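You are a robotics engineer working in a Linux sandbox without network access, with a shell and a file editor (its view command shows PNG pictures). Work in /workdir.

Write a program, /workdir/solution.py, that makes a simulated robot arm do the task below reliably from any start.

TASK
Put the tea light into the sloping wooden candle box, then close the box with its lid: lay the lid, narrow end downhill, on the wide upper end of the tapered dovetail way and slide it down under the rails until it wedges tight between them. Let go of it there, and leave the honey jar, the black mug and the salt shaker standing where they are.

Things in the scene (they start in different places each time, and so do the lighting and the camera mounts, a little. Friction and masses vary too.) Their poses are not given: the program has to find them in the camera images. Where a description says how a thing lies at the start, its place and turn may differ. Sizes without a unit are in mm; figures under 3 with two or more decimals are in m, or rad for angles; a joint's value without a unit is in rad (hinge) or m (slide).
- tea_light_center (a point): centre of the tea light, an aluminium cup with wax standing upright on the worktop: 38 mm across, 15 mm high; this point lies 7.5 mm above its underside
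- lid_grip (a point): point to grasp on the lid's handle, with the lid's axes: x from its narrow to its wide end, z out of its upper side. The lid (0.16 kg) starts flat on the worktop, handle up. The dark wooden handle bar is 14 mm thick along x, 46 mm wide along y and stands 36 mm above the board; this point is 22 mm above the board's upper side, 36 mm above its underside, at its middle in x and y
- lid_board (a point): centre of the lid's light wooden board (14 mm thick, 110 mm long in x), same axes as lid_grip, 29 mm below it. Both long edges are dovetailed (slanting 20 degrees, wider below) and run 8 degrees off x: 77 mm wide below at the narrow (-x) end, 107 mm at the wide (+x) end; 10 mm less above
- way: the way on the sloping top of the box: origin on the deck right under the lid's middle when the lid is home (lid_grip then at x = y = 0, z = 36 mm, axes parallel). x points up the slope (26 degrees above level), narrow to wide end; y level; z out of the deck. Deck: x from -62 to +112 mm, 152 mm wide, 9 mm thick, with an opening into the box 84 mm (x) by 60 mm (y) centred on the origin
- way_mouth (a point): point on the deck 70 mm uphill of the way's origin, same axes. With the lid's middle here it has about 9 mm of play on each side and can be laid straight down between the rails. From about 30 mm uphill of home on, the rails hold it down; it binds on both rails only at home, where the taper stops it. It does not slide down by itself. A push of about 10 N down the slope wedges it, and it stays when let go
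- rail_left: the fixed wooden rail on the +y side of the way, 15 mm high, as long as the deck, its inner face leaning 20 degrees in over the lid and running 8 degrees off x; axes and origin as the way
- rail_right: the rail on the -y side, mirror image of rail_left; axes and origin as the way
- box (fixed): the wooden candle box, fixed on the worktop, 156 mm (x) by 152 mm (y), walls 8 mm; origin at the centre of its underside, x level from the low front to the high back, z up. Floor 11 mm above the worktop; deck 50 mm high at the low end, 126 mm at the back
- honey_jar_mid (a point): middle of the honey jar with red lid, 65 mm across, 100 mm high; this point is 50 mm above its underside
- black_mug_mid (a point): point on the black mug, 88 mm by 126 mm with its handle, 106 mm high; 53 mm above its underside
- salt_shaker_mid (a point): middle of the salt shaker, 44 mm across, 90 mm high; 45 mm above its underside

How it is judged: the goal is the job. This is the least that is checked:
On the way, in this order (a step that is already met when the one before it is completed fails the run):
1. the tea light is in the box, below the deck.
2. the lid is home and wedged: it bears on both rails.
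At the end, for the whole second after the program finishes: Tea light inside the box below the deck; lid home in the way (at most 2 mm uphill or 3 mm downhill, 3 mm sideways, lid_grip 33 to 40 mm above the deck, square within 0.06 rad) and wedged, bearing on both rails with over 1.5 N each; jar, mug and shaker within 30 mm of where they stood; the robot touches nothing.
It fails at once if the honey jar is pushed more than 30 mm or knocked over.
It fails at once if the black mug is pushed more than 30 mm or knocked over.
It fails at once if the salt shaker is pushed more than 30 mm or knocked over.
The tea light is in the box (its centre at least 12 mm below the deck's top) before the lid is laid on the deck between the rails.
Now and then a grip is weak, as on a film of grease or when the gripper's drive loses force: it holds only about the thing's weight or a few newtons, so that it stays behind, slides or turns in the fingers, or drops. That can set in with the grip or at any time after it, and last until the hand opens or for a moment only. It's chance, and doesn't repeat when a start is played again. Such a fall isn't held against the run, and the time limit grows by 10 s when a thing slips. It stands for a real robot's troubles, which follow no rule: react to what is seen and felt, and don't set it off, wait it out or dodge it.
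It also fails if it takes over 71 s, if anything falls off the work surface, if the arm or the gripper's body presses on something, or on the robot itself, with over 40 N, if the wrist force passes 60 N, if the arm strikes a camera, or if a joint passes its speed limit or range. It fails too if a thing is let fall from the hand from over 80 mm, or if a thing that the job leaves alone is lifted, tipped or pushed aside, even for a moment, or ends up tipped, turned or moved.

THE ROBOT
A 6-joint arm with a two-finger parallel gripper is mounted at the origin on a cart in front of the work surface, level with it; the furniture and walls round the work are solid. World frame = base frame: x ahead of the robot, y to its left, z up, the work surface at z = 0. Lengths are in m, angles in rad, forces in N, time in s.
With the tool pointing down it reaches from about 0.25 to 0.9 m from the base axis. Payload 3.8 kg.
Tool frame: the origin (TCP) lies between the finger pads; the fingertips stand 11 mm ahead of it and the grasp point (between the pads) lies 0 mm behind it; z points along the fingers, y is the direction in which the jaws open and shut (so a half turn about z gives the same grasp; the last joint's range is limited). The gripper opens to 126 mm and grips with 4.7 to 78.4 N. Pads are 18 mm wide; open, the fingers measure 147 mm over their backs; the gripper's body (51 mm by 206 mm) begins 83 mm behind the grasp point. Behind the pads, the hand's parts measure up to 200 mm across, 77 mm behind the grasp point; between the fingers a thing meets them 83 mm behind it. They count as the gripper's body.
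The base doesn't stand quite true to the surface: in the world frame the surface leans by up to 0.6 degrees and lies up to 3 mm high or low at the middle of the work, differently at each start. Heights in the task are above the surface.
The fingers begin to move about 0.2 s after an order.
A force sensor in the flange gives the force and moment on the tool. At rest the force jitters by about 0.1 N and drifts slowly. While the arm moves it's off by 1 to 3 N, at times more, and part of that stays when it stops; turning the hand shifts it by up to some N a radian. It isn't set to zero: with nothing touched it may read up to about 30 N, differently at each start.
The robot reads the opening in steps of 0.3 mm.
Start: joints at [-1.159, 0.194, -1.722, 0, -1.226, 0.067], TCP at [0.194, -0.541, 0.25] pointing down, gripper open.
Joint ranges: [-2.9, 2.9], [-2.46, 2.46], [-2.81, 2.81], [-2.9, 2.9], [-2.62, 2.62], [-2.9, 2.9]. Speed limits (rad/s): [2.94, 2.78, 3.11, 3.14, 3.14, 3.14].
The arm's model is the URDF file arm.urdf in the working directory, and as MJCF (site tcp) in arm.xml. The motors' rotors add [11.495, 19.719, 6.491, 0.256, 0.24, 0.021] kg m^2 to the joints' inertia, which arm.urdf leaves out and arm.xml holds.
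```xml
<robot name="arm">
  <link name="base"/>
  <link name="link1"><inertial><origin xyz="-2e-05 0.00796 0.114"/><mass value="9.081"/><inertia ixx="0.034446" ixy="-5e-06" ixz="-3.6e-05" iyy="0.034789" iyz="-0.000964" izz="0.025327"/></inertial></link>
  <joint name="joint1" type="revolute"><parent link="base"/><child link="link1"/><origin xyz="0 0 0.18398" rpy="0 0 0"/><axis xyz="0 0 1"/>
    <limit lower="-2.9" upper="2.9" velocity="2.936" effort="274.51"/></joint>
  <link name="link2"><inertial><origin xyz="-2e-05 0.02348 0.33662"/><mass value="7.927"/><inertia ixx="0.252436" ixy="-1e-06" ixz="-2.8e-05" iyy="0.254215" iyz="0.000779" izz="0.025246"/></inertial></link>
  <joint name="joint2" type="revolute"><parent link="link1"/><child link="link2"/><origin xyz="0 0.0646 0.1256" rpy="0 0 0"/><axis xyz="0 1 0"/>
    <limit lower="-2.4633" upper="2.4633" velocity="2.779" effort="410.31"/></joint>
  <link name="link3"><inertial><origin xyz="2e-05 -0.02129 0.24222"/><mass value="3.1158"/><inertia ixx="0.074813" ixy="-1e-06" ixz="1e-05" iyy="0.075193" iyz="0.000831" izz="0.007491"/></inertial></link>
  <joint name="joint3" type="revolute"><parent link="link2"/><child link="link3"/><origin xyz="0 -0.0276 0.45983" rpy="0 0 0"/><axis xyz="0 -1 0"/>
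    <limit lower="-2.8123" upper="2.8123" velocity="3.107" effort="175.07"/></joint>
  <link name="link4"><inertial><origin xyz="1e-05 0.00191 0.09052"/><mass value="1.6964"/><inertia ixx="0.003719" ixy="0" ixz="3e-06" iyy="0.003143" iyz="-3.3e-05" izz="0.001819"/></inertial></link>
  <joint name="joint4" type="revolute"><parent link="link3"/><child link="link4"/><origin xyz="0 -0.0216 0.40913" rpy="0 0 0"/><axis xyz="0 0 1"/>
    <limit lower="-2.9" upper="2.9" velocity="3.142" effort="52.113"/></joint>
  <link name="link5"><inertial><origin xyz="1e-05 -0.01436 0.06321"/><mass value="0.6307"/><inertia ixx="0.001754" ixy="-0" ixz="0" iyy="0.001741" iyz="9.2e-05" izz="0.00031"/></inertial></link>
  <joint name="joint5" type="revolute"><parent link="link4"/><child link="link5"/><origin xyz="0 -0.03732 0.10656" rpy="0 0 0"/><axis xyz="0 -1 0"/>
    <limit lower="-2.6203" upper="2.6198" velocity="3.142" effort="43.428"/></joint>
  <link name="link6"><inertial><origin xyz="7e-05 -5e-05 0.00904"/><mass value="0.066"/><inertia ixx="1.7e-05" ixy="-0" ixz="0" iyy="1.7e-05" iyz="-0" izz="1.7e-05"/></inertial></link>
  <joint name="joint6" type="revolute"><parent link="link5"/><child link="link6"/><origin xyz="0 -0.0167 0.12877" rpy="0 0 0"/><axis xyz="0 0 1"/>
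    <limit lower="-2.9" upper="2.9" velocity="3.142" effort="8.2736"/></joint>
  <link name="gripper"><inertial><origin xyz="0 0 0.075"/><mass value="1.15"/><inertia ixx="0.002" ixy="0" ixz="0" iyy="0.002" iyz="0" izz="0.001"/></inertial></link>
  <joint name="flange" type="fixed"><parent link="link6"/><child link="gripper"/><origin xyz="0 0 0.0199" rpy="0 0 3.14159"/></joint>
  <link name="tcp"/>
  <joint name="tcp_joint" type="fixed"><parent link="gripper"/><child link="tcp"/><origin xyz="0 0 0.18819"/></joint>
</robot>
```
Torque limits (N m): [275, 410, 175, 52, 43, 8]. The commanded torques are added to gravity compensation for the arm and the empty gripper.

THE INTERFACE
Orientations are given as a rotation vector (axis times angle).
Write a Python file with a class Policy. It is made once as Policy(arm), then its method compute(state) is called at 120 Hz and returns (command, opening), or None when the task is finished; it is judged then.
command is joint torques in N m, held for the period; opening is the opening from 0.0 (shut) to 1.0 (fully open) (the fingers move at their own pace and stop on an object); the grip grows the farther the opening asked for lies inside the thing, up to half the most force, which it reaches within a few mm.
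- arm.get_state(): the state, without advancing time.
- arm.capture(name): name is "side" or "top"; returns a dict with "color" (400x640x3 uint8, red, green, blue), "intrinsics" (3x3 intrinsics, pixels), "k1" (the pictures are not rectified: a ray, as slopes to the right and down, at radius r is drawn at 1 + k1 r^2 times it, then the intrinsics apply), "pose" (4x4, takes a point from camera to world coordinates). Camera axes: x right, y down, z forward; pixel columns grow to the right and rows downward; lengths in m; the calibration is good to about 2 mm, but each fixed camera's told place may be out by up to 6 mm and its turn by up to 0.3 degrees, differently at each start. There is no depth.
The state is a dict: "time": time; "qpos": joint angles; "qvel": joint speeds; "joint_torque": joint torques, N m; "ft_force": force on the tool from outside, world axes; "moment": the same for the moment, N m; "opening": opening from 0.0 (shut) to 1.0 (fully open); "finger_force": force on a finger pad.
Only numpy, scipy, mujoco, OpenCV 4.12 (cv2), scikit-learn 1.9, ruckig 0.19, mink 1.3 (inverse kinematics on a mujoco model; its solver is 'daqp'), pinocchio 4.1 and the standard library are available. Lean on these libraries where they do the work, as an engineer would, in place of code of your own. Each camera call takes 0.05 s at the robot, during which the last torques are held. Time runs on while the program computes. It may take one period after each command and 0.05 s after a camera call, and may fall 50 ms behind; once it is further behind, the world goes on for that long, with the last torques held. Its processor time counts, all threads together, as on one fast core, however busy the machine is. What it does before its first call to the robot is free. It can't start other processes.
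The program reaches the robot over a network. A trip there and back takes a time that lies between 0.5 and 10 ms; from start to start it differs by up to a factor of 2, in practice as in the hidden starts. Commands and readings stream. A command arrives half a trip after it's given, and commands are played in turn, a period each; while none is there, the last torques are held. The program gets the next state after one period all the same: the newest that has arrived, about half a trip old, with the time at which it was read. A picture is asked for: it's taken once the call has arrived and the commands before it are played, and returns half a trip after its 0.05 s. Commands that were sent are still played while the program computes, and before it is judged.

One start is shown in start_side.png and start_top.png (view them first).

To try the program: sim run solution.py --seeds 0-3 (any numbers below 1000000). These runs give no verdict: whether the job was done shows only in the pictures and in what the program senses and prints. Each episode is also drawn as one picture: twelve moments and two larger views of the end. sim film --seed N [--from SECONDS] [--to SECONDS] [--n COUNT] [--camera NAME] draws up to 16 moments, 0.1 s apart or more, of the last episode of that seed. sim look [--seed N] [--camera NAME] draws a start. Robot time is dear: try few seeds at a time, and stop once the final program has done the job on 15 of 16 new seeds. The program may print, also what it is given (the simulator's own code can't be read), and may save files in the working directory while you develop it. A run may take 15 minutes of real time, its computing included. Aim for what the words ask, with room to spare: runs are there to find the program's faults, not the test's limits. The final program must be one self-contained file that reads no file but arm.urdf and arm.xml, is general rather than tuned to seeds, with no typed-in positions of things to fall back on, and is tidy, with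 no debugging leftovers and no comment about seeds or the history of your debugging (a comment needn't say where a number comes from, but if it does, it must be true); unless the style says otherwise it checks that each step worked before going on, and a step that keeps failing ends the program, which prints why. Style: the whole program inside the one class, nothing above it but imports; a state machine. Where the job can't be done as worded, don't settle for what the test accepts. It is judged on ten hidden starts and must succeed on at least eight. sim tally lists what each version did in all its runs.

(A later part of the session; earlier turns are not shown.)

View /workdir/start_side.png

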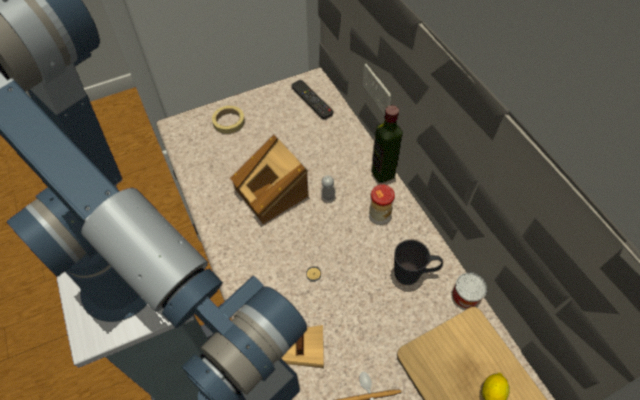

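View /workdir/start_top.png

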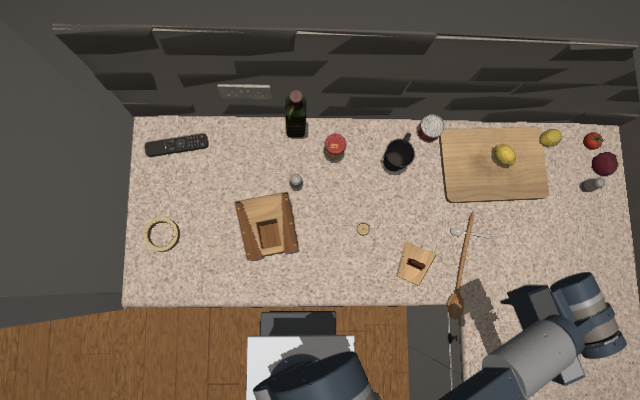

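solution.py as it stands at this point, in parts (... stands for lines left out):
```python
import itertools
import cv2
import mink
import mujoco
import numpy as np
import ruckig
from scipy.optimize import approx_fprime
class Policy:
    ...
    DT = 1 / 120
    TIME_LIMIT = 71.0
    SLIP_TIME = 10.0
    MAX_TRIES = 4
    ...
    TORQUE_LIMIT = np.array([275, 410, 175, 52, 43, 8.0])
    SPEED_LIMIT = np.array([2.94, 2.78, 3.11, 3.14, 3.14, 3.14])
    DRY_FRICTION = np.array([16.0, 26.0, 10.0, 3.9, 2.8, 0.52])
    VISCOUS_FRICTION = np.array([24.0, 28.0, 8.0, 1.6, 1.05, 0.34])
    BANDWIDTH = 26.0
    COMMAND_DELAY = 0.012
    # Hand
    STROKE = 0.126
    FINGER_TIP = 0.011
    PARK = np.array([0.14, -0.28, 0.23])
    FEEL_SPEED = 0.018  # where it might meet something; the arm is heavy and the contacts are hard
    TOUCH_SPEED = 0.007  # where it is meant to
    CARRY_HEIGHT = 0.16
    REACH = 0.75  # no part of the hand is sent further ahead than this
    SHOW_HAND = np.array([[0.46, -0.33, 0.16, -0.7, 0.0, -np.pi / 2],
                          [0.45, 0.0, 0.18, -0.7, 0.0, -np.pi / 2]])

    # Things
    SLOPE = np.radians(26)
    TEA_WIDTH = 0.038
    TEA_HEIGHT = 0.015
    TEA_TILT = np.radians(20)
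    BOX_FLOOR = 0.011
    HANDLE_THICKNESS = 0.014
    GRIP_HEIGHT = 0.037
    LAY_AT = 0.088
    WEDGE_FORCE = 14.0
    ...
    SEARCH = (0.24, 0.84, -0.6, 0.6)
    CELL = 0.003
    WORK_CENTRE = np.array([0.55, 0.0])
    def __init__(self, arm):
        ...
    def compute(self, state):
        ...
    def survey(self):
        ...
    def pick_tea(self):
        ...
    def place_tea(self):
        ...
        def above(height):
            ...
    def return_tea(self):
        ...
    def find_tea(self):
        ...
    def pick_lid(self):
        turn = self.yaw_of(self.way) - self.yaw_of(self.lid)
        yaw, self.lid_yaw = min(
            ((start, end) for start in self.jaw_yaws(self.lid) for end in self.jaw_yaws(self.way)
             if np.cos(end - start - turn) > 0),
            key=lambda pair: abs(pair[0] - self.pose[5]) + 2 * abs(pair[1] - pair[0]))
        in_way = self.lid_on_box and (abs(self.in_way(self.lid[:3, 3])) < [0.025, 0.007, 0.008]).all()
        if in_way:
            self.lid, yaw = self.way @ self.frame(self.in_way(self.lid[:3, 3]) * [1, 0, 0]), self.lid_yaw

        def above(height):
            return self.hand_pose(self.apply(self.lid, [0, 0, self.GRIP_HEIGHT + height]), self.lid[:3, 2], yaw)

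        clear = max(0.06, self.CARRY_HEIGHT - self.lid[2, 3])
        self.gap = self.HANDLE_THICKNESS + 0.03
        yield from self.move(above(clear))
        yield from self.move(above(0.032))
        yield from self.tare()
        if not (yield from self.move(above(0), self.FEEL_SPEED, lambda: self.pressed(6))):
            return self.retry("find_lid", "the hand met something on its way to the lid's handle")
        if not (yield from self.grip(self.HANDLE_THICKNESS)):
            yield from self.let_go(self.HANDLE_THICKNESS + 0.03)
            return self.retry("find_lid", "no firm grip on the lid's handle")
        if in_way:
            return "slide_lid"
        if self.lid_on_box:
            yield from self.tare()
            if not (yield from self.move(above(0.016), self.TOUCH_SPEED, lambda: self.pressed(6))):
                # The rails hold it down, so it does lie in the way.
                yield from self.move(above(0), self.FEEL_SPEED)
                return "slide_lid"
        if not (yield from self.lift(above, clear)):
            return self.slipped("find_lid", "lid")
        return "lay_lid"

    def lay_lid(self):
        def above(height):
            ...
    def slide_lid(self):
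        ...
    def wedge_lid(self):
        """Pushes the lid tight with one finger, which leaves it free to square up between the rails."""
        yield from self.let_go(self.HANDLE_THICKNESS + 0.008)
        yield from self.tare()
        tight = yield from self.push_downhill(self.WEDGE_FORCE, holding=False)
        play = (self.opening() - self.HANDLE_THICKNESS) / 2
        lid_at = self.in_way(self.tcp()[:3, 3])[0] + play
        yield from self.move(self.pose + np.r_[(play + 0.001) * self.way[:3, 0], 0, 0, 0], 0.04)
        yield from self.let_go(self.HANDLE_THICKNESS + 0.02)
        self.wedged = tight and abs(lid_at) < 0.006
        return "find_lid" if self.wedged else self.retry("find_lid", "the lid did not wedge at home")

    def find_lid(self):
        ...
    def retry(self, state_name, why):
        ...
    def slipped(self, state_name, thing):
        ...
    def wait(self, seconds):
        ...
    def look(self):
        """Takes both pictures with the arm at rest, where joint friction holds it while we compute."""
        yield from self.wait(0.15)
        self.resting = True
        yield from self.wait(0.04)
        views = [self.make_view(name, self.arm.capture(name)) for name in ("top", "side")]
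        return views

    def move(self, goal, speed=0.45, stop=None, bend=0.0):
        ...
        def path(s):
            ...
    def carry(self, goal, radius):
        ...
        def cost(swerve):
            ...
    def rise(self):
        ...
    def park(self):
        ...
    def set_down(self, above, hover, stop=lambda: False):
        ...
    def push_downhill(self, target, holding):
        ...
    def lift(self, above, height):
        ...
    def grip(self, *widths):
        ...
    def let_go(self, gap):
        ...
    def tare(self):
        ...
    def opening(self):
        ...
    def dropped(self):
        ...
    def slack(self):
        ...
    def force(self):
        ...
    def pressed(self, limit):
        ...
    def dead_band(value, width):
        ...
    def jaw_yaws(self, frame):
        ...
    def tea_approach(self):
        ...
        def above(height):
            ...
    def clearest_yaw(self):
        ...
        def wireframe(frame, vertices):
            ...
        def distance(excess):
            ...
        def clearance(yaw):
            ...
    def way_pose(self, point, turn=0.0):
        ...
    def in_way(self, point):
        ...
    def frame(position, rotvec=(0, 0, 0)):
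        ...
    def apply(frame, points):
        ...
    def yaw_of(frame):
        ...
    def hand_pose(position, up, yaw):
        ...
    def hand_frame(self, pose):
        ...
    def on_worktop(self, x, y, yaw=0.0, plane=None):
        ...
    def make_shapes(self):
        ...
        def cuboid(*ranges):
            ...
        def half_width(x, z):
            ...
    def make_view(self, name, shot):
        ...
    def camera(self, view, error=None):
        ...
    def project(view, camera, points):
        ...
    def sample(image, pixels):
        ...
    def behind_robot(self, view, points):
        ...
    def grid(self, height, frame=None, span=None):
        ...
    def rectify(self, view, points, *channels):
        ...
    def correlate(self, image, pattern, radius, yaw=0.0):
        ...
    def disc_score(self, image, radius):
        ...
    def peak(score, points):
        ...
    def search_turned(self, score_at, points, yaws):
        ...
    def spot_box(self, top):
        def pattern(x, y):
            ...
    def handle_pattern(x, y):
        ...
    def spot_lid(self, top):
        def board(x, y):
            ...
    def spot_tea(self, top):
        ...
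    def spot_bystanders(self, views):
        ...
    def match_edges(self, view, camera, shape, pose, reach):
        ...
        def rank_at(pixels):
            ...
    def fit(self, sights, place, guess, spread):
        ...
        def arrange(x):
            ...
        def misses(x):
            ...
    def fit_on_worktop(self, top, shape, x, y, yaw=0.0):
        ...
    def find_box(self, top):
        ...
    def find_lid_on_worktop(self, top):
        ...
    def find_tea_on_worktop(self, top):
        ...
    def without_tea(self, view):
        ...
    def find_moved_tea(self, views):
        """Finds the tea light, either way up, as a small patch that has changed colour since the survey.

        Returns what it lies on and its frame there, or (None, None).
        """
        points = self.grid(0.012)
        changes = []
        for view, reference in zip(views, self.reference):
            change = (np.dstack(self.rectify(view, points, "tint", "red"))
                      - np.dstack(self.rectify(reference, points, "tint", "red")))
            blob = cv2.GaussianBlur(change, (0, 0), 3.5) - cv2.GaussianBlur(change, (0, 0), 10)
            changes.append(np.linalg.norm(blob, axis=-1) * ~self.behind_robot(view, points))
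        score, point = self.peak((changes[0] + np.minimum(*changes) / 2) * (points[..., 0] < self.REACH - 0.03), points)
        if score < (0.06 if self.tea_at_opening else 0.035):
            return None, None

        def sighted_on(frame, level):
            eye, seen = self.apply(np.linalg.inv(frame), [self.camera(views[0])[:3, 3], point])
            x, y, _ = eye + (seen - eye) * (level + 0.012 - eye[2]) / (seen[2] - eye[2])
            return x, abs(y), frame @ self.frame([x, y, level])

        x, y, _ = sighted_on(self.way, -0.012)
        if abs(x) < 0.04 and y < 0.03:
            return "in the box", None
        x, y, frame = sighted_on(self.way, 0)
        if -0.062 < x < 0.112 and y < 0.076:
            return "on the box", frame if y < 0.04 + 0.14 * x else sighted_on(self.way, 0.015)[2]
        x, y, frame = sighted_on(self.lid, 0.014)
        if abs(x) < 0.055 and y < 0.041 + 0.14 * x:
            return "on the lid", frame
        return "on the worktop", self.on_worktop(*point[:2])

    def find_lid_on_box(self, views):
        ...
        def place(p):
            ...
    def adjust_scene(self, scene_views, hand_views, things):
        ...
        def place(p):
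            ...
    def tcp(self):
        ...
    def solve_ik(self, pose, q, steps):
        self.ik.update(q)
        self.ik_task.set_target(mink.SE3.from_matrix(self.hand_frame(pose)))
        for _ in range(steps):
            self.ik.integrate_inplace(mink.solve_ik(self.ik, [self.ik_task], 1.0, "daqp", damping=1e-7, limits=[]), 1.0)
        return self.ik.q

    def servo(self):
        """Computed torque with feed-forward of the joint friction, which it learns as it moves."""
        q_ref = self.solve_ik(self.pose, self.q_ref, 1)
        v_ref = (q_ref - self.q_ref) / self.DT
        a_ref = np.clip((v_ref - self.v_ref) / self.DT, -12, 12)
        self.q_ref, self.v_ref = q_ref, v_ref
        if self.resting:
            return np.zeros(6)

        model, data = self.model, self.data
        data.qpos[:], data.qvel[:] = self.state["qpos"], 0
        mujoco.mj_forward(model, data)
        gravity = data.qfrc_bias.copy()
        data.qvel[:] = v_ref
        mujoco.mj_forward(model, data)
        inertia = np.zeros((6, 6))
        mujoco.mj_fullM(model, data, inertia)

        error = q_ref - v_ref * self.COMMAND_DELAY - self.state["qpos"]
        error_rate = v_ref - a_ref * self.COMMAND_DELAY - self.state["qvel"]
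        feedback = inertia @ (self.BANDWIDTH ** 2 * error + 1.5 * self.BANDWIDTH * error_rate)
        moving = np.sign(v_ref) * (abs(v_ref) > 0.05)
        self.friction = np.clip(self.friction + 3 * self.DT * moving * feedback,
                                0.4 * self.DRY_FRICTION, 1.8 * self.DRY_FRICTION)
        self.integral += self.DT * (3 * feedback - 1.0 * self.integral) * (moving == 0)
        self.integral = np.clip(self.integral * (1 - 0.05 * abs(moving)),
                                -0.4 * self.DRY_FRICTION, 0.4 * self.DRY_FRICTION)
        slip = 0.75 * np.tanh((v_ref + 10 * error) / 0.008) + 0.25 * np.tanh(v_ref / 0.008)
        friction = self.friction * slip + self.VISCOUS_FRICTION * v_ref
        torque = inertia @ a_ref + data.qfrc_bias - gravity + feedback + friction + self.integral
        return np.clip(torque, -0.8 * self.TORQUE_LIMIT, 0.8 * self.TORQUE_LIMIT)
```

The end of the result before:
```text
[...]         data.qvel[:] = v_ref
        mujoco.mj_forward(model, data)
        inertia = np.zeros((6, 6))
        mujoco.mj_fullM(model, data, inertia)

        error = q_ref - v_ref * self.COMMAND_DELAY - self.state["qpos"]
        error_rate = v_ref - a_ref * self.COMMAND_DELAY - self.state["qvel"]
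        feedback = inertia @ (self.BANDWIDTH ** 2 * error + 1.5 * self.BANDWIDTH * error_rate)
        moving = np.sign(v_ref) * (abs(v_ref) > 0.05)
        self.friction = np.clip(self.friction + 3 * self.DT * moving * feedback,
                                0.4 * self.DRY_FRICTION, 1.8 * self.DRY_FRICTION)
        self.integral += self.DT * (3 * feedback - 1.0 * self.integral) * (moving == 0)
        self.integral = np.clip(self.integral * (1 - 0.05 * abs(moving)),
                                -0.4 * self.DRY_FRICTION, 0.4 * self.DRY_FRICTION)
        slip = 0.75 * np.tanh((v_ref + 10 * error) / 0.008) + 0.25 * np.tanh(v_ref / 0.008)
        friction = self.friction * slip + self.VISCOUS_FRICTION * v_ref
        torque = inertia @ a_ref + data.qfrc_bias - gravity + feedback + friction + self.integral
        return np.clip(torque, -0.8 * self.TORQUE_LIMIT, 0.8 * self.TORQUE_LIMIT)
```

```bash
cd /workdir; python - <<'E'
s=open('solution.py').read()
def rep(a,b):
    global s
    assert s.count(a)==1,a
    s=s.replace(a,b)
rep("< 2.65]","< 2.55]")
rep("  # no part of the hand is sent further ahead than this","  # grasps of the tea light keep the hand behind this x")
rep("    SHOW_HAND =","    # Poses in which both cameras see the hand's body\n    SHOW_HAND =")
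rep("""        score, point = self.peak((changes[0] + np.minimum(*changes) / 2) * (points[..., 0] < self.REACH - 0.03), points)
""","""        reachable = points[..., 0] < self.REACH - 0.03
        score, point = self.peak((changes[0] + np.minimum(*changes) / 2) * reachable, points)
""")
rep("""            self.ik.integrate_inplace(mink.solve_ik(self.ik, [self.ik_task], 1.0, "daqp", damping=1e-7, limits=[]), 1.0)
""","""            step = mink.solve_ik(self.ik, [self.ik_task], 1.0, "daqp", damping=1e-7, limits=[])
            self.ik.integrate_inplace(step, 1.0)
""")
rep("""        views = [self.make_view(name, self.arm.capture(name)) for name in ("top", "side")]
        return views
""","""        return [self.make_view(name, self.arm.capture(name)) for name in ("top", "side")]
""")
rep("3 * feedback - 1.0 * self.integral","3 * feedback - self.integral")
rep("slip = 0.75","direction = 0.75");rep("self.friction * slip +","self.friction * direction +")
rep("""        in_way = self.lid_on_box and""","""        seated = self.lid_on_box and""");s=s.replace("        if in_way:","        if seated:")
rep('''        self.wedged = tight and abs(lid_at) < 0.006
''','''        self.wedged = tight and abs(lid_at) < 0.006
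        print(f"Pushed the lid to {1000 * lid_at:+.1f} mm from home with {push:.0f} N.")
''')
rep('''        play = (self.opening()''','''        push = self.force() @ self.way[:3, 0]
        play = (self.opening()''')
open('solution.py','w').write(s)
E
sed -n 318,560p solution.py; sim run solution.py --seeds 100-107 | sed 's/(forces smoothed.*limit)//' | grep -v printed:
```

```text
            yield

    def look(self):
        """Takes both pictures with the arm at rest, where joint friction holds it while we compute."""
        yield from self.wait(0.15)
        self.resting = True
        yield from self.wait(0.04)
        return [self.make_view(name, self.arm.capture(name)) for name in ("top", "side")]

    def move(self, goal, speed=0.45, stop=None, bend=0.0):
        """Moves the hand to goal on a line (or a bent one); returns False if stop() cut it short."""
        self.resting = False
        start = self.pose

        def path(s):
            return start + s * (goal - start) + 4 * s * (1 - s) * bend

        poses = [path(s) for s in np.linspace(0, 1, 9)]
        joints = list(itertools.accumulate(poses[1:], lambda q, pose: self.solve_ik(pose, q, 3), initial=self.q_ref))
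        length = 8 * np.linalg.norm(np.diff(poses, axis=0)[:, :3], axis=1).max() + 1e-5
        sweep = 8 * (abs(np.diff(joints, axis=0)) / self.SPEED_LIMIT).max() + 1e-5
        acceleration = min(1.3 / length, 1.6 / sweep)

        timer, now, then = ruckig.Ruckig(1, self.DT), ruckig.InputParameter(1), ruckig.OutputParameter(1)
        now.target_position = [1.0]
        now.max_velocity = [min(speed / length, 0.6 / sweep)]
        now.max_acceleration, now.max_jerk = [acceleration], [10 * acceleration]
        arrived, result = True, ruckig.Result.Working
        while result == ruckig.Result.Working:
            if arrived and stop is not None and stop():
                arrived = False
                now.control_interface = ruckig.ControlInterface.Velocity
                now.max_acceleration, now.max_jerk = [1.5 * acceleration], [60 * acceleration]
            result = timer.update(now, then)
            then.pass_to_input(now)
            self.pose = path(then.new_position[0])
            yield
        return arrived

    def carry(self, goal, radius):
        """Takes a thing to goal, swerving towards the base so as not to pass over the bystanders."""
        s = np.linspace(0, 1, 25)[:, None]
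        line = self.pose[:2] + s * (goal[:2] - self.pose[:2])
        inwards = -line[12] / np.linalg.norm(line[12])

        def cost(swerve):
            path = line + 4 * s * (1 - s) * swerve * inwards
            return 0.05 * swerve + sum(
                np.maximum(size + radius + 0.04 - np.linalg.norm(path - [x, y], axis=1), 0).mean()
                for x, y, size, _ in self.bystanders)

        swerve = min(np.linspace(0, np.clip(np.linalg.norm(line[12]) - 0.38, 0, 0.14), 8), key=cost)
        return (yield from self.move(goal, 0.3, self.dropped, np.r_[swerve * inwards, 0, 0, 0, 0]))

    def rise(self):
        """Backs the hand out along its own axis."""
        up = -self.hand_frame(self.pose)[:3, 2]
        top = self.CARRY_HEIGHT + 0.05 * (up[2] < 0.92)
        if self.pose[2] < top:
            yield from self.move(self.pose + np.r_[(top - self.pose[2]) / up[2] * up, 0, 0, 0], 0.25)

    def park(self):
        """Takes the arm out of the cameras' sight of the work, always to the same outline."""
        yield from self.rise()
        self.gap = 0.0
        yield from self.move(np.r_[self.PARK, 0, 0, 0 if self.pose[5] > -1.8 else -np.pi])

    def set_down(self, above, hover, stop=lambda: False):
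        """Goes down along above(height) until it touches; returns the height of the touch, or None."""
        if not (yield from self.move(above(hover), 0.3, stop)):
            return None
        yield from self.tare()
        base, up = above(0)[:3], above(1)[:3] - above(0)[:3]
        for height, speed, force in ((0.005, self.FEEL_SPEED, 4.0), (-0.009, self.TOUCH_SPEED, 3.0)):
            if not (yield from self.move(above(height), speed, lambda: stop() or self.force() @ up > force)):
                touch = (self.tcp()[:3, 3] - base) @ up
                yield from self.move(above(touch + 0.0003))
                return touch
        return None

    def push_downhill(self, target, holding):
        """Moves down the way until the lid resists with the target force; returns whether it did."""
        axes = self.way[:3, :3]
        start = self.in_way(self.pose[:3])
        at, velocity, turn, steady = start.copy(), np.zeros(3), 0.0, 0.0
        for _ in range(round(7 / self.DT)):
            force = self.force() @ axes
            twist = (self.wrench - self.wrench_zero)[3:] @ axes[:, 2]
            steady = steady + self.DT if force[0] > 0.92 * target else 0.0
            if steady > 0.2 or (holding and (steady > 0 or at[0] < 0.004)):
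                return True
            if at[0] < -0.02 or np.linalg.norm(force) > 35 or (holding and self.dropped()):
                return False
            speed = np.interp(at[0], [0.006, 0.022], [0.012, 0.045])
            wish = np.array([-speed * np.clip(1.5 * (1 - force[0] / target), -1, 1),
                             self.dead_band(force[1], 0.7) / 500,
                             self.dead_band(force[2] - 2.5 * holding, 0.7) / 1500])
            velocity += 0.3 * (np.clip(wish, [-0.05, -0.015, -0.006], [0.02, 0.015, 0.006]) - velocity)
            at += velocity * self.DT
            at[2] = np.clip(at[2], start[2] - 0.003, start[2] + 0.002)
            turn = np.clip(turn + self.DT * np.clip(self.dead_band(twist, 0.04), -0.15, 0.15), -0.12, 0.12)
            self.pose = self.way_pose(at, turn)
            yield
        return False

    def lift(self, above, height):
        """Lifts what is gripped; returns False if it is lost, or was put back as the grip went slack."""
        if (yield from self.move(above(height), 0.2, lambda: self.dropped() or self.slack())):
            return True
        if not self.dropped():
            yield from self.set_down(above, 0.025, self.dropped)
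        if not self.dropped():
            yield from self.let_go(self.held_width + 0.02)
        return False

    def grip(self, *widths):
        """Closes the fingers; returns whether they firmly hold something of one of these widths."""
        self.gap = 0.0
        yield from self.wait(0.3)
        for _ in range(10):
            before = self.opening()
            yield from self.wait(0.1)
            if abs(self.opening() - before) < 0.0004:
                break
        self.held_width = self.opening()
        return not self.slack() and any(abs(self.held_width - width) < 0.003 for width in widths)

    def let_go(self, gap):
        self.gap = gap
        for _ in range(10):
            yield from self.wait(0.1)
            if self.opening() > gap - 0.0015:
                break

    def tare(self):
        yield from self.wait(0.15)
        readings = []
        for _ in range(12):
            readings.append(self.wrench.copy())
            yield
        self.wrench_zero = np.mean(readings, axis=0)

    def opening(self):
        return self.state["opening"] * self.STROKE

    def dropped(self):
        return self.opening() < self.held_width - 0.005

    def slack(self):
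        return self.state["finger_force"] < 15

    def force(self):
        return (self.wrench - self.wrench_zero)[:3]

    def pressed(self, limit):
        return np.linalg.norm(self.force()) > limit

    @staticmethod
    def dead_band(value, width):
        return value - np.clip(value, -width, width)

    # ------------------------------------------------------------------ grasp planning

    def jaw_yaws(self, frame):
        """Hand yaws within the last joint's range that put the jaws along the frame's x axis."""
        azimuth = np.arctan2(frame[1, 3], frame[0, 3])
        yaws = self.yaw_of(frame) + np.pi * np.arange(-2.5, 3)
        return yaws[abs(yaws - azimuth) < 2.55]

    def tea_approach(self):
        """Plans the hand's way down to the tea light.

        Returns its pose as a function of the fingertips' height, a height that is clear
        of everything, and the height from which it has to feel its way.
        """
        spot, up = self.tea[:3, 3], self.tea[:3, 2]
        yaw, clearance = self.clearest_yaw()

        def above(height):
            return self.hand_pose(spot + (self.FINGER_TIP + height) * up, up, yaw)

        clear = max(0.07, self.CARRY_HEIGHT - spot[2])
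        return above, clear, 0.03 if clearance > 0.006 else clear - 0.02

    def clearest_yaw(self):
        """Hand yaw that keeps the fingers and the body clear of the tea light's neighbours, and the clearance."""
        turn = np.linspace(0, 2 * np.pi, 24)
        ring = np.c_[np.cos(turn), np.sin(turn)]
        s = np.linspace(0, 1, 24)[:, None]

        def wireframe(frame, vertices):
            corners = self.apply(frame, vertices)
            return np.concatenate([a + s * (b - a) for a, b in itertools.combinations(corners, 2)])

        points = np.concatenate(
            [np.c_[[x, y] + radius * ring, np.full(len(ring), height)] for x, y, radius, height in self.bystanders]
            + [wireframe(frame, vertices) for frame, shape in ((self.box, "box"), (self.lid, "lid"))
               for vertices, _ in self.shapes[shape]]
            + [[(self.REACH, y, 0.3) for y in np.linspace(*self.SEARCH[2:], 100)]])
        points = self.apply(np.linalg.inv(self.tea), points)
        points = points[points[:, 2] > 0.004]

        def distance(excess):
            """Least signed distance of the points to a cuboid, given how far each lies beyond its faces."""
            return (np.linalg.norm(np.maximum(excess, 0), axis=1) + np.minimum(excess.max(1), 0)).min()

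        def clearance(yaw):
            x, y, z = abs(points @ self.frame(0, [0, 0, yaw - self.yaw_of(self.tea)])[:3, :3]).T
            return min(distance(np.c_[x - 0.011, abs(y - 0.031) - 0.011]),
                       distance(np.c_[x - 0.0255, y - 0.103, 0.088 - z]), 0.025)

        yaws = np.arctan2(self.tea[1, 3], self.tea[0, 3]) + np.radians(np.arange(-140, 141, 5))
        yaw = max(yaws, key=lambda yaw: clearance(yaw) - 0.001 * abs(yaw - self.pose[5]))
        return yaw, clearance(yaw)

    def way_pose(self, point, turn=0.0):
        return self.hand_pose(self.apply(self.way, point), self.way[:3, 2], self.lid_yaw + turn)

    def in_way(self, point):
        return (point - self.way[:3, 3]) @ self.way[:3, :3]

    # ------------------------------------------------------------------ geometry

    @staticmethod
    def frame(position, rotvec=(0, 0, 0)):
        matrix = np.eye(4)
        matrix[:3, :3] = cv2.Rodrigues(np.array(rotvec, float))[0]
        matrix[:3, 3] = position
        return matrix

    @staticmethod
    def apply(frame, points):
        return np.asarray(points) @ frame[:3, :3].T + frame[:3, 3]

    @staticmethod
    def yaw_of(frame):
        """Turn about z that is left once the frame's tilt is taken out."""
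        return np.arctan2(frame[1, 0] - frame[0, 1], frame[0, 0] + frame[1, 1])

    @staticmethod
    def hand_pose(position, up, yaw):
        """Pose of the hand at position with its fingers pointing against up."""
        axis = np.cross([0, 0, 1], up)
seed 100: ran (44.18 s, 0.11 s of it while the program computed)
  peaks : {'wrist_N': 17.18, 'joint_speed': 0.6}
    Pushed the lid to -0.9 mm from home with 13 N.
    Done: the tea light is in the box and the lid is wedged home.
seed 101: ran (43.87 s, 0.18 s of it while the program computed)
  peaks : {'wrist_N': 15.96, 'joint_speed': 0.6}
    Pushed the lid to -1.5 mm from home with 13 N.
    Done: the tea light is in the box and the lid is wedged home.
seed 102: ran (42.49 s, 0.12 s of it while the program computed)
  peaks : {'wrist_N': 15.74, 'joint_speed': 0.61}
    Pushed the lid to -1.5 mm from home with 15 N.
    Done: the tea light is in the box and the lid is wedged home.
seed 103: ran (53.31 s, 0.34 s of it while the program computed)
  peaks : {'wrist_N': 15.28, 'joint_speed': 0.6}
    31.8 s: the lid slipped from the fingers; trying again.
    Pushed the lid to -1.7 mm from home with 14 N.
    Done: the tea light is in the box and the lid is wedged home.
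seed 104: ran (44.87 s, 0.36 s of it while the program computed)
  peaks : {'wrist_N': 15.46, 'joint_speed': 0.61}
    Pushed the lid to -0.3 mm from home with 14 N.
    Done: the tea light is in the box and the lid is wedged home.
seed 105: ran (50.83 s, 0.37 s of it while the program computed)
  peaks : {'wrist_N': 22.33, 'joint_speed': 0.61}
    28.0 s: the lid slipped from the fingers; trying again.
    Pushed the lid to -1.8 mm from home with 14 N.
    Done: the tea light is in the box and the lid is wedged home.
seed 106: ran (52.87 s, 0.41 s of it while the program computed)
  peaks : {'wrist_N': 16.14, 'joint_speed': 0.61}
    29.3 s: the lid slipped from the fingers; trying again.
    Pushed the lid to -1.0 mm from home with 16 N.
    Done: the tea light is in the box and the lid is wedged home.
seed 107: ran (49.73 s, 0.34 s of it while the program computed)
  peaks : {'wrist_N': 15.09, 'joint_speed': 0.6}
    28.0 s: the lid slipped from the fingers; trying again.
    Pushed the lid to -0.8 mm from home with 15 N.
    Done: the tea light is in the box and the lid is wedged home.
seed 100 drawn, picture: /workdir/pics/film_66_100.png
seed 101 drawn, picture: /workdir/pics/film_66_101.png
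seed 102 drawn, picture: /workdir/pics/film_66_102.png
seed 103 drawn, picture: /workdir/pics/film_66_103.png
seed 104 drawn, picture: /workdir/pics/film_66_104.png
seed 105 drawn, picture: /workdir/pics/film_66_105.png
seed 106 drawn, picture: /workdir/pics/film_66_106.png
seed 107 drawn, picture: /workdir/pics/film_66_107.png
8 run
```

```bash
cd /workdir; sim run solution.py --seeds 108-115 | sed 's/(forces smoothed.*limit)//' | grep -v "printed:\|drawn"; python - <<'E'
import cv2,glob,numpy as np
ims=[]
for s in range(100,116):
    im=cv2.imread(sorted(glob.glob(f'pics/film_*_{s}.png'))[-1]);a=im[760:1010,120:440].copy();b=im[740:990,780:1060]
    cv2.putText(a,str(s),(4,20),0,.7,(0,255,255),2);ims.append(np.hstack([a,b]))
ims+=[ims[0]*0]*2
cv2.imwrite('m.png',np.vstack([np.hstack(ims[i*3:i*3+3]) for i in range(6)]))
E
sim film --seed 103 --from 29.5 --to 33 --n 12; sim film --seed 105 --from 26.5 --to 28.5 --n 12
```

View /workdir/m.png

```text
seed 108: ran (42.77 s, 0.23 s of it while the program computed)
  peaks : {'wrist_N': 16.69, 'joint_speed': 0.6}
    Pushed the lid to -0.4 mm from home with 15 N.
    Done: the tea light is in the box and the lid is wedged home.
seed 109: ran (46.02 s, 0.31 s of it while the program computed)
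  peaks : {'wrist_N': 16.52, 'joint_speed': 0.61}
    Pushed the lid to -1.2 mm from home with 14 N.
    Done: the tea light is in the box and the lid is wedged home.
seed 110: ran (43.13 s, 0.39 s of it while the program computed)
  peaks : {'wrist_N': 15.53, 'joint_speed': 0.6}
    Pushed the lid to -0.8 mm from home with 14 N.
    Done: the tea light is in the box and the lid is wedged home.
seed 111: ran (42.73 s, 0.34 s of it while the program computed)
  peaks : {'wrist_N': 14.34, 'joint_speed': 0.6}
    Pushed the lid to -1.8 mm from home with 14 N.
    Done: the tea light is in the box and the lid is wedged home.
seed 112: ran (45.17 s, 0.27 s of it while the program computed)
  peaks : {'wrist_N': 16.46, 'joint_speed': 0.6}
    Pushed the lid to -1.8 mm from home with 15 N.
    Done: the tea light is in the box and the lid is wedged home.
seed 113: ran (42.33 s, 0.27 s of it while the program computed)
  peaks : {'wrist_N': 14.72, 'joint_speed': 0.6}
    Pushed the lid to -0.7 mm from home with 15 N.
    Done: the tea light is in the box and the lid is wedged home.
seed 114: ran (43.83 s, 0.28 s of it while the program computed)
  peaks : {'wrist_N': 15.03, 'joint_speed': 0.6}
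    Pushed the lid to -1.9 mm from home with 13 N.
    Done: the tea light is in the box and the lid is wedged home.
seed 115: ran (44.47 s, 0.23 s of it while the program computed)
  peaks : {'wrist_N': 17.11, 'joint_speed': 0.61}
    Pushed the lid to -1.8 mm from home with 15 N.
    Done: the tea light is in the box and the lid is wedged home.
8 run
picture: /workdir/pics/part_0_103.png
picture: /workdir/pics/part_1_105.png
```

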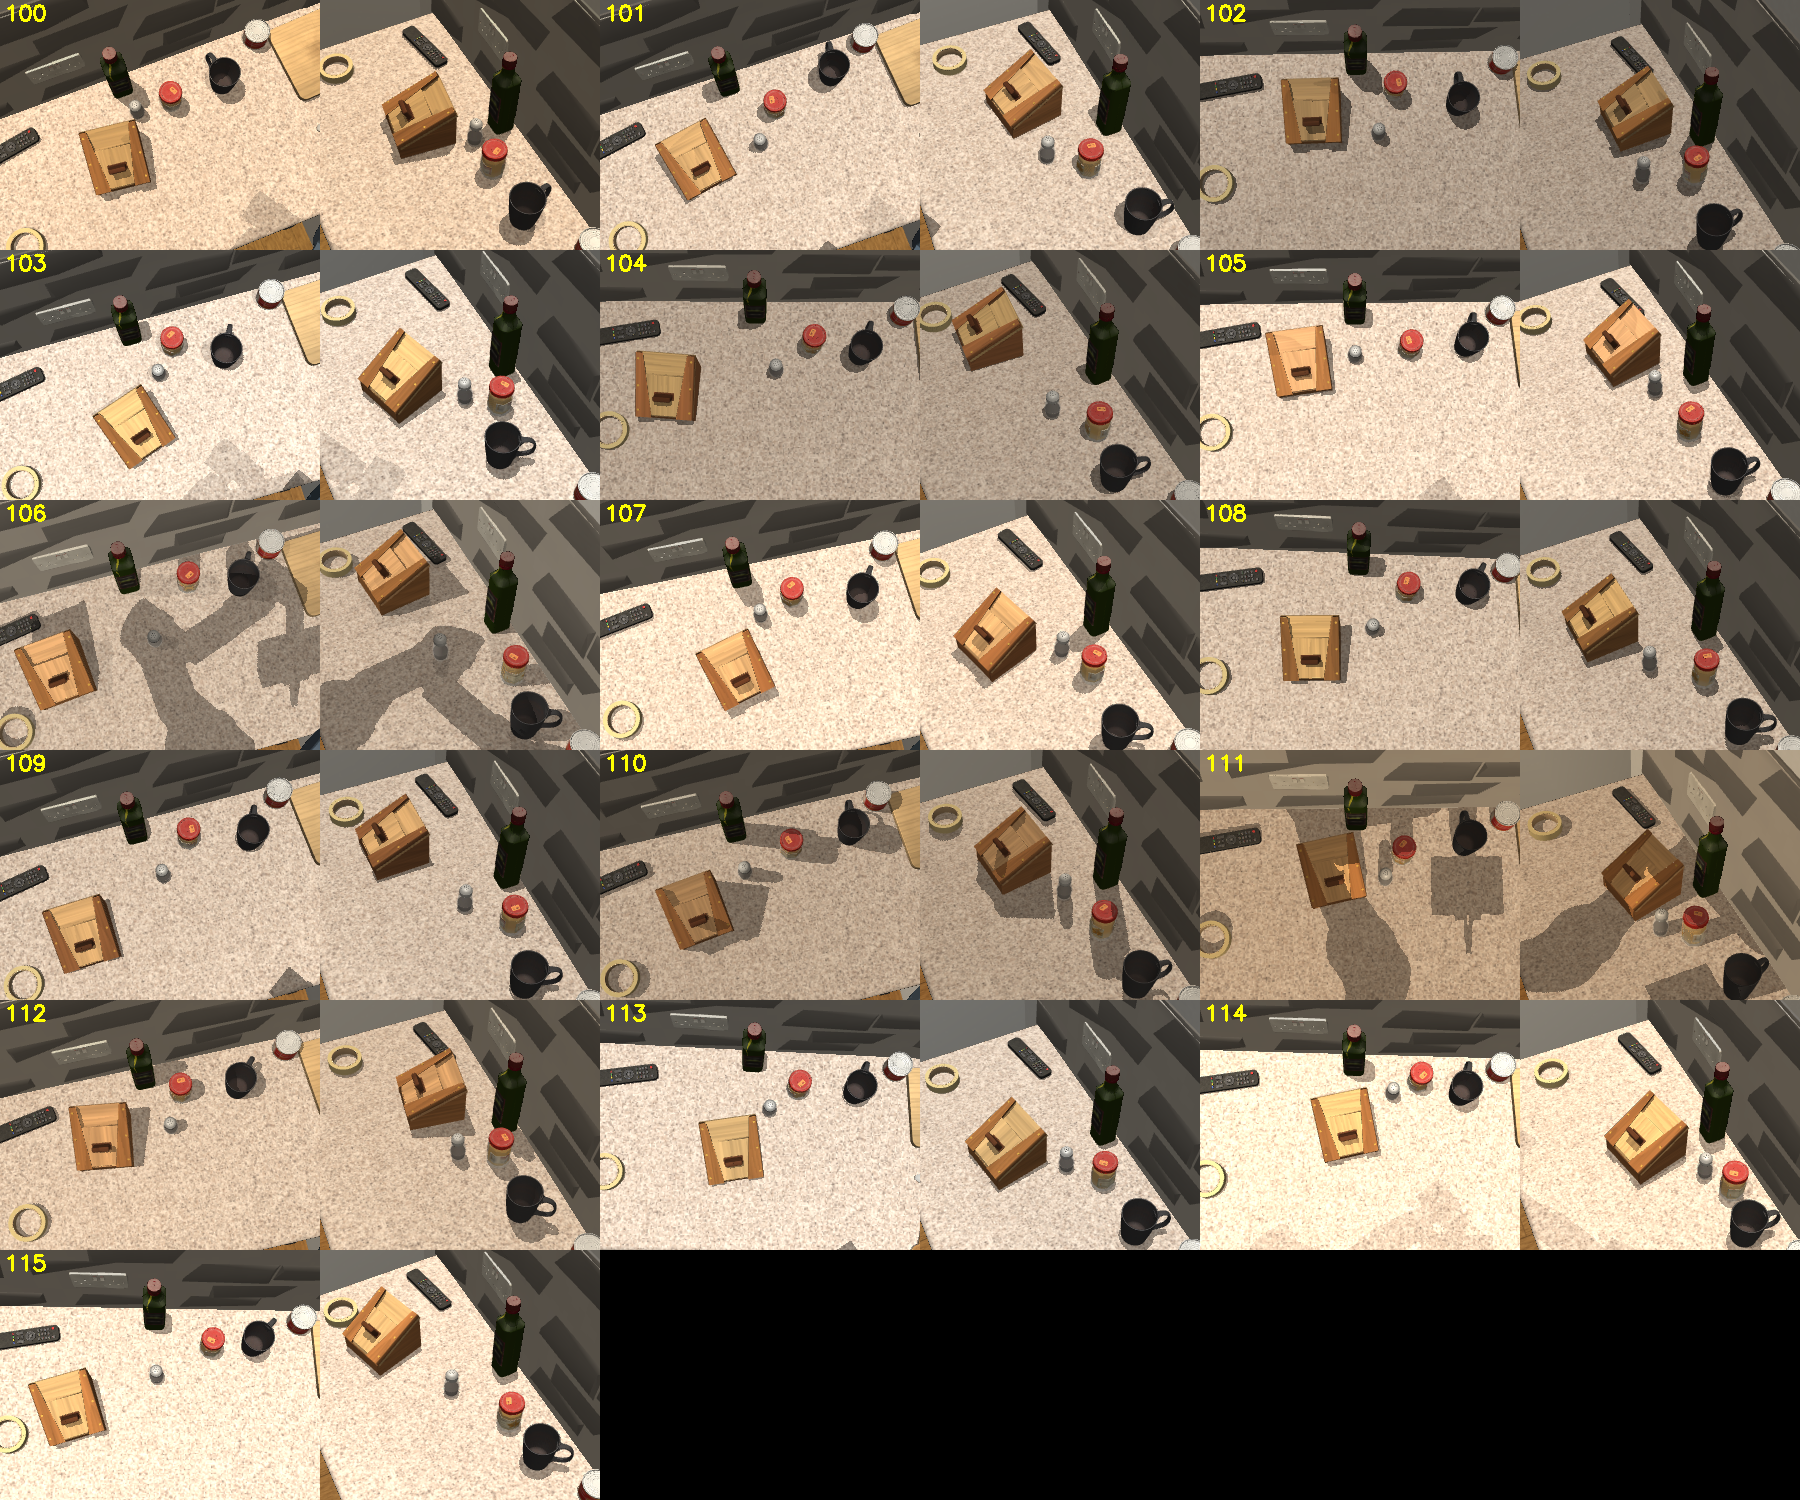

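View /workdir/pics/part_0_103.png

View /workdir/pics/part_1_105.png

```bash
cd /workdir; sim tally | tail -30; grep -n -i "seed\|debug\|pickle" solution.py; mkdir -p dev; mv *.txt *.sh cap.py exp.py geo.py vt.py cal.py show.py var.py lg.py mont.py armsim.py dev.py log m.png m2.png data dev/; ls
```

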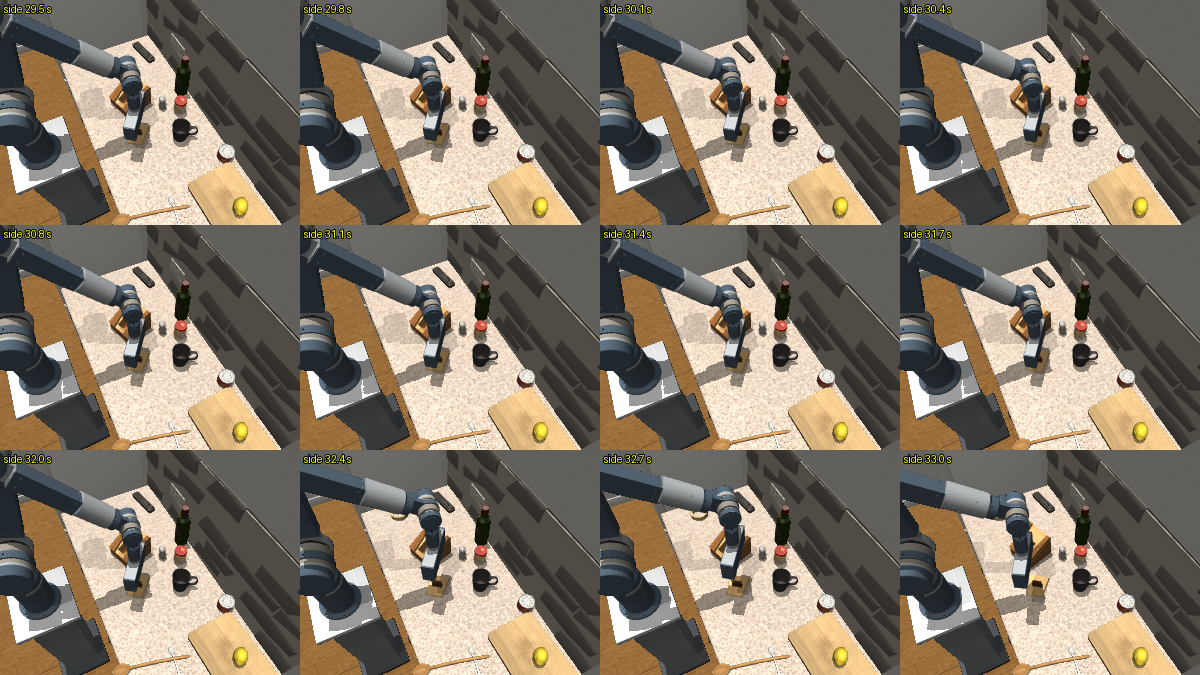

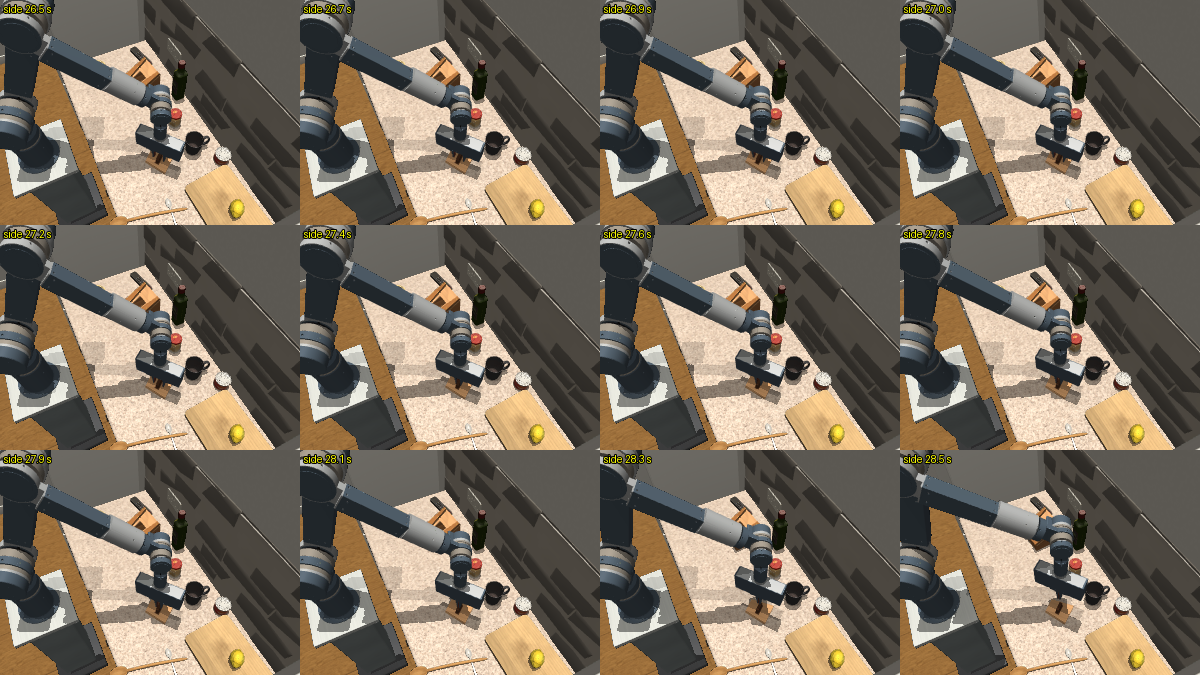

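```text
versions 1-2: 16 runs
version 3, exp.py: 1 runs, on seeds 3; peak wrist force 0 N, highest fall 0 mm, largest shift of a thing to be left alone 0 mm
version 4, exp.py: 1 runs, on seeds 3; peak wrist force 6 N, highest fall 0 mm, largest shift of a thing to be left alone 0 mm
version 5, dev.py: 2 runs, on seeds 1-2; peak wrist force 33 N, highest fall 3 mm, largest shift of a thing to be left alone 1 mm
version 6, dev.py: 4 runs, on seeds 1-2,8,11; peak wrist force 25 N, highest fall 3 mm, largest shift of a thing to be left alone 1 mm
version 7, dev.py: 3 runs, on seeds 1-2,11; peak wrist force 16 N, highest fall 31 mm, largest shift of a thing to be left alone 1 mm
version 8, dev.py: 4 runs, on seeds 2,6,8,11; peak wrist force 63 N, highest fall 3 mm, largest shift of a thing to be left alone 1 mm
version 9, dev.py: 4 runs, on seeds 2,6,8,14; peak wrist force 15 N, highest fall 3 mm, largest shift of a thing to be left alone 1 mm
version 10, dev.py: 6 runs, on seeds 20-25; peak wrist force 48 N, highest fall 129 mm, largest shift of a thing to be left alone 1 mm
version 11, dev.py: 8 runs, on seeds 24,26-32; peak wrist force 60 N, highest fall 134 mm, largest shift of a thing to be left alone 0 mm
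version 12, dev.py: 6 runs, on seeds 29,32-36; peak wrist force 55 N, highest fall 115 mm, largest shift of a thing to be left alone 1 mm
version 13, dev.py: 3 runs, on seeds 40-42; peak wrist force 16 N, highest fall 4 mm, largest shift of a thing to be left alone 0 mm
version 14, solution.py as it stands: 16 runs, on seeds 100-115; peak wrist force 22 N, highest fall 4 mm, largest shift of a thing to be left alone 1 mm
arm.urdf
arm.xml
dev
pics
solution.py
start_side.png
start_top.png
```

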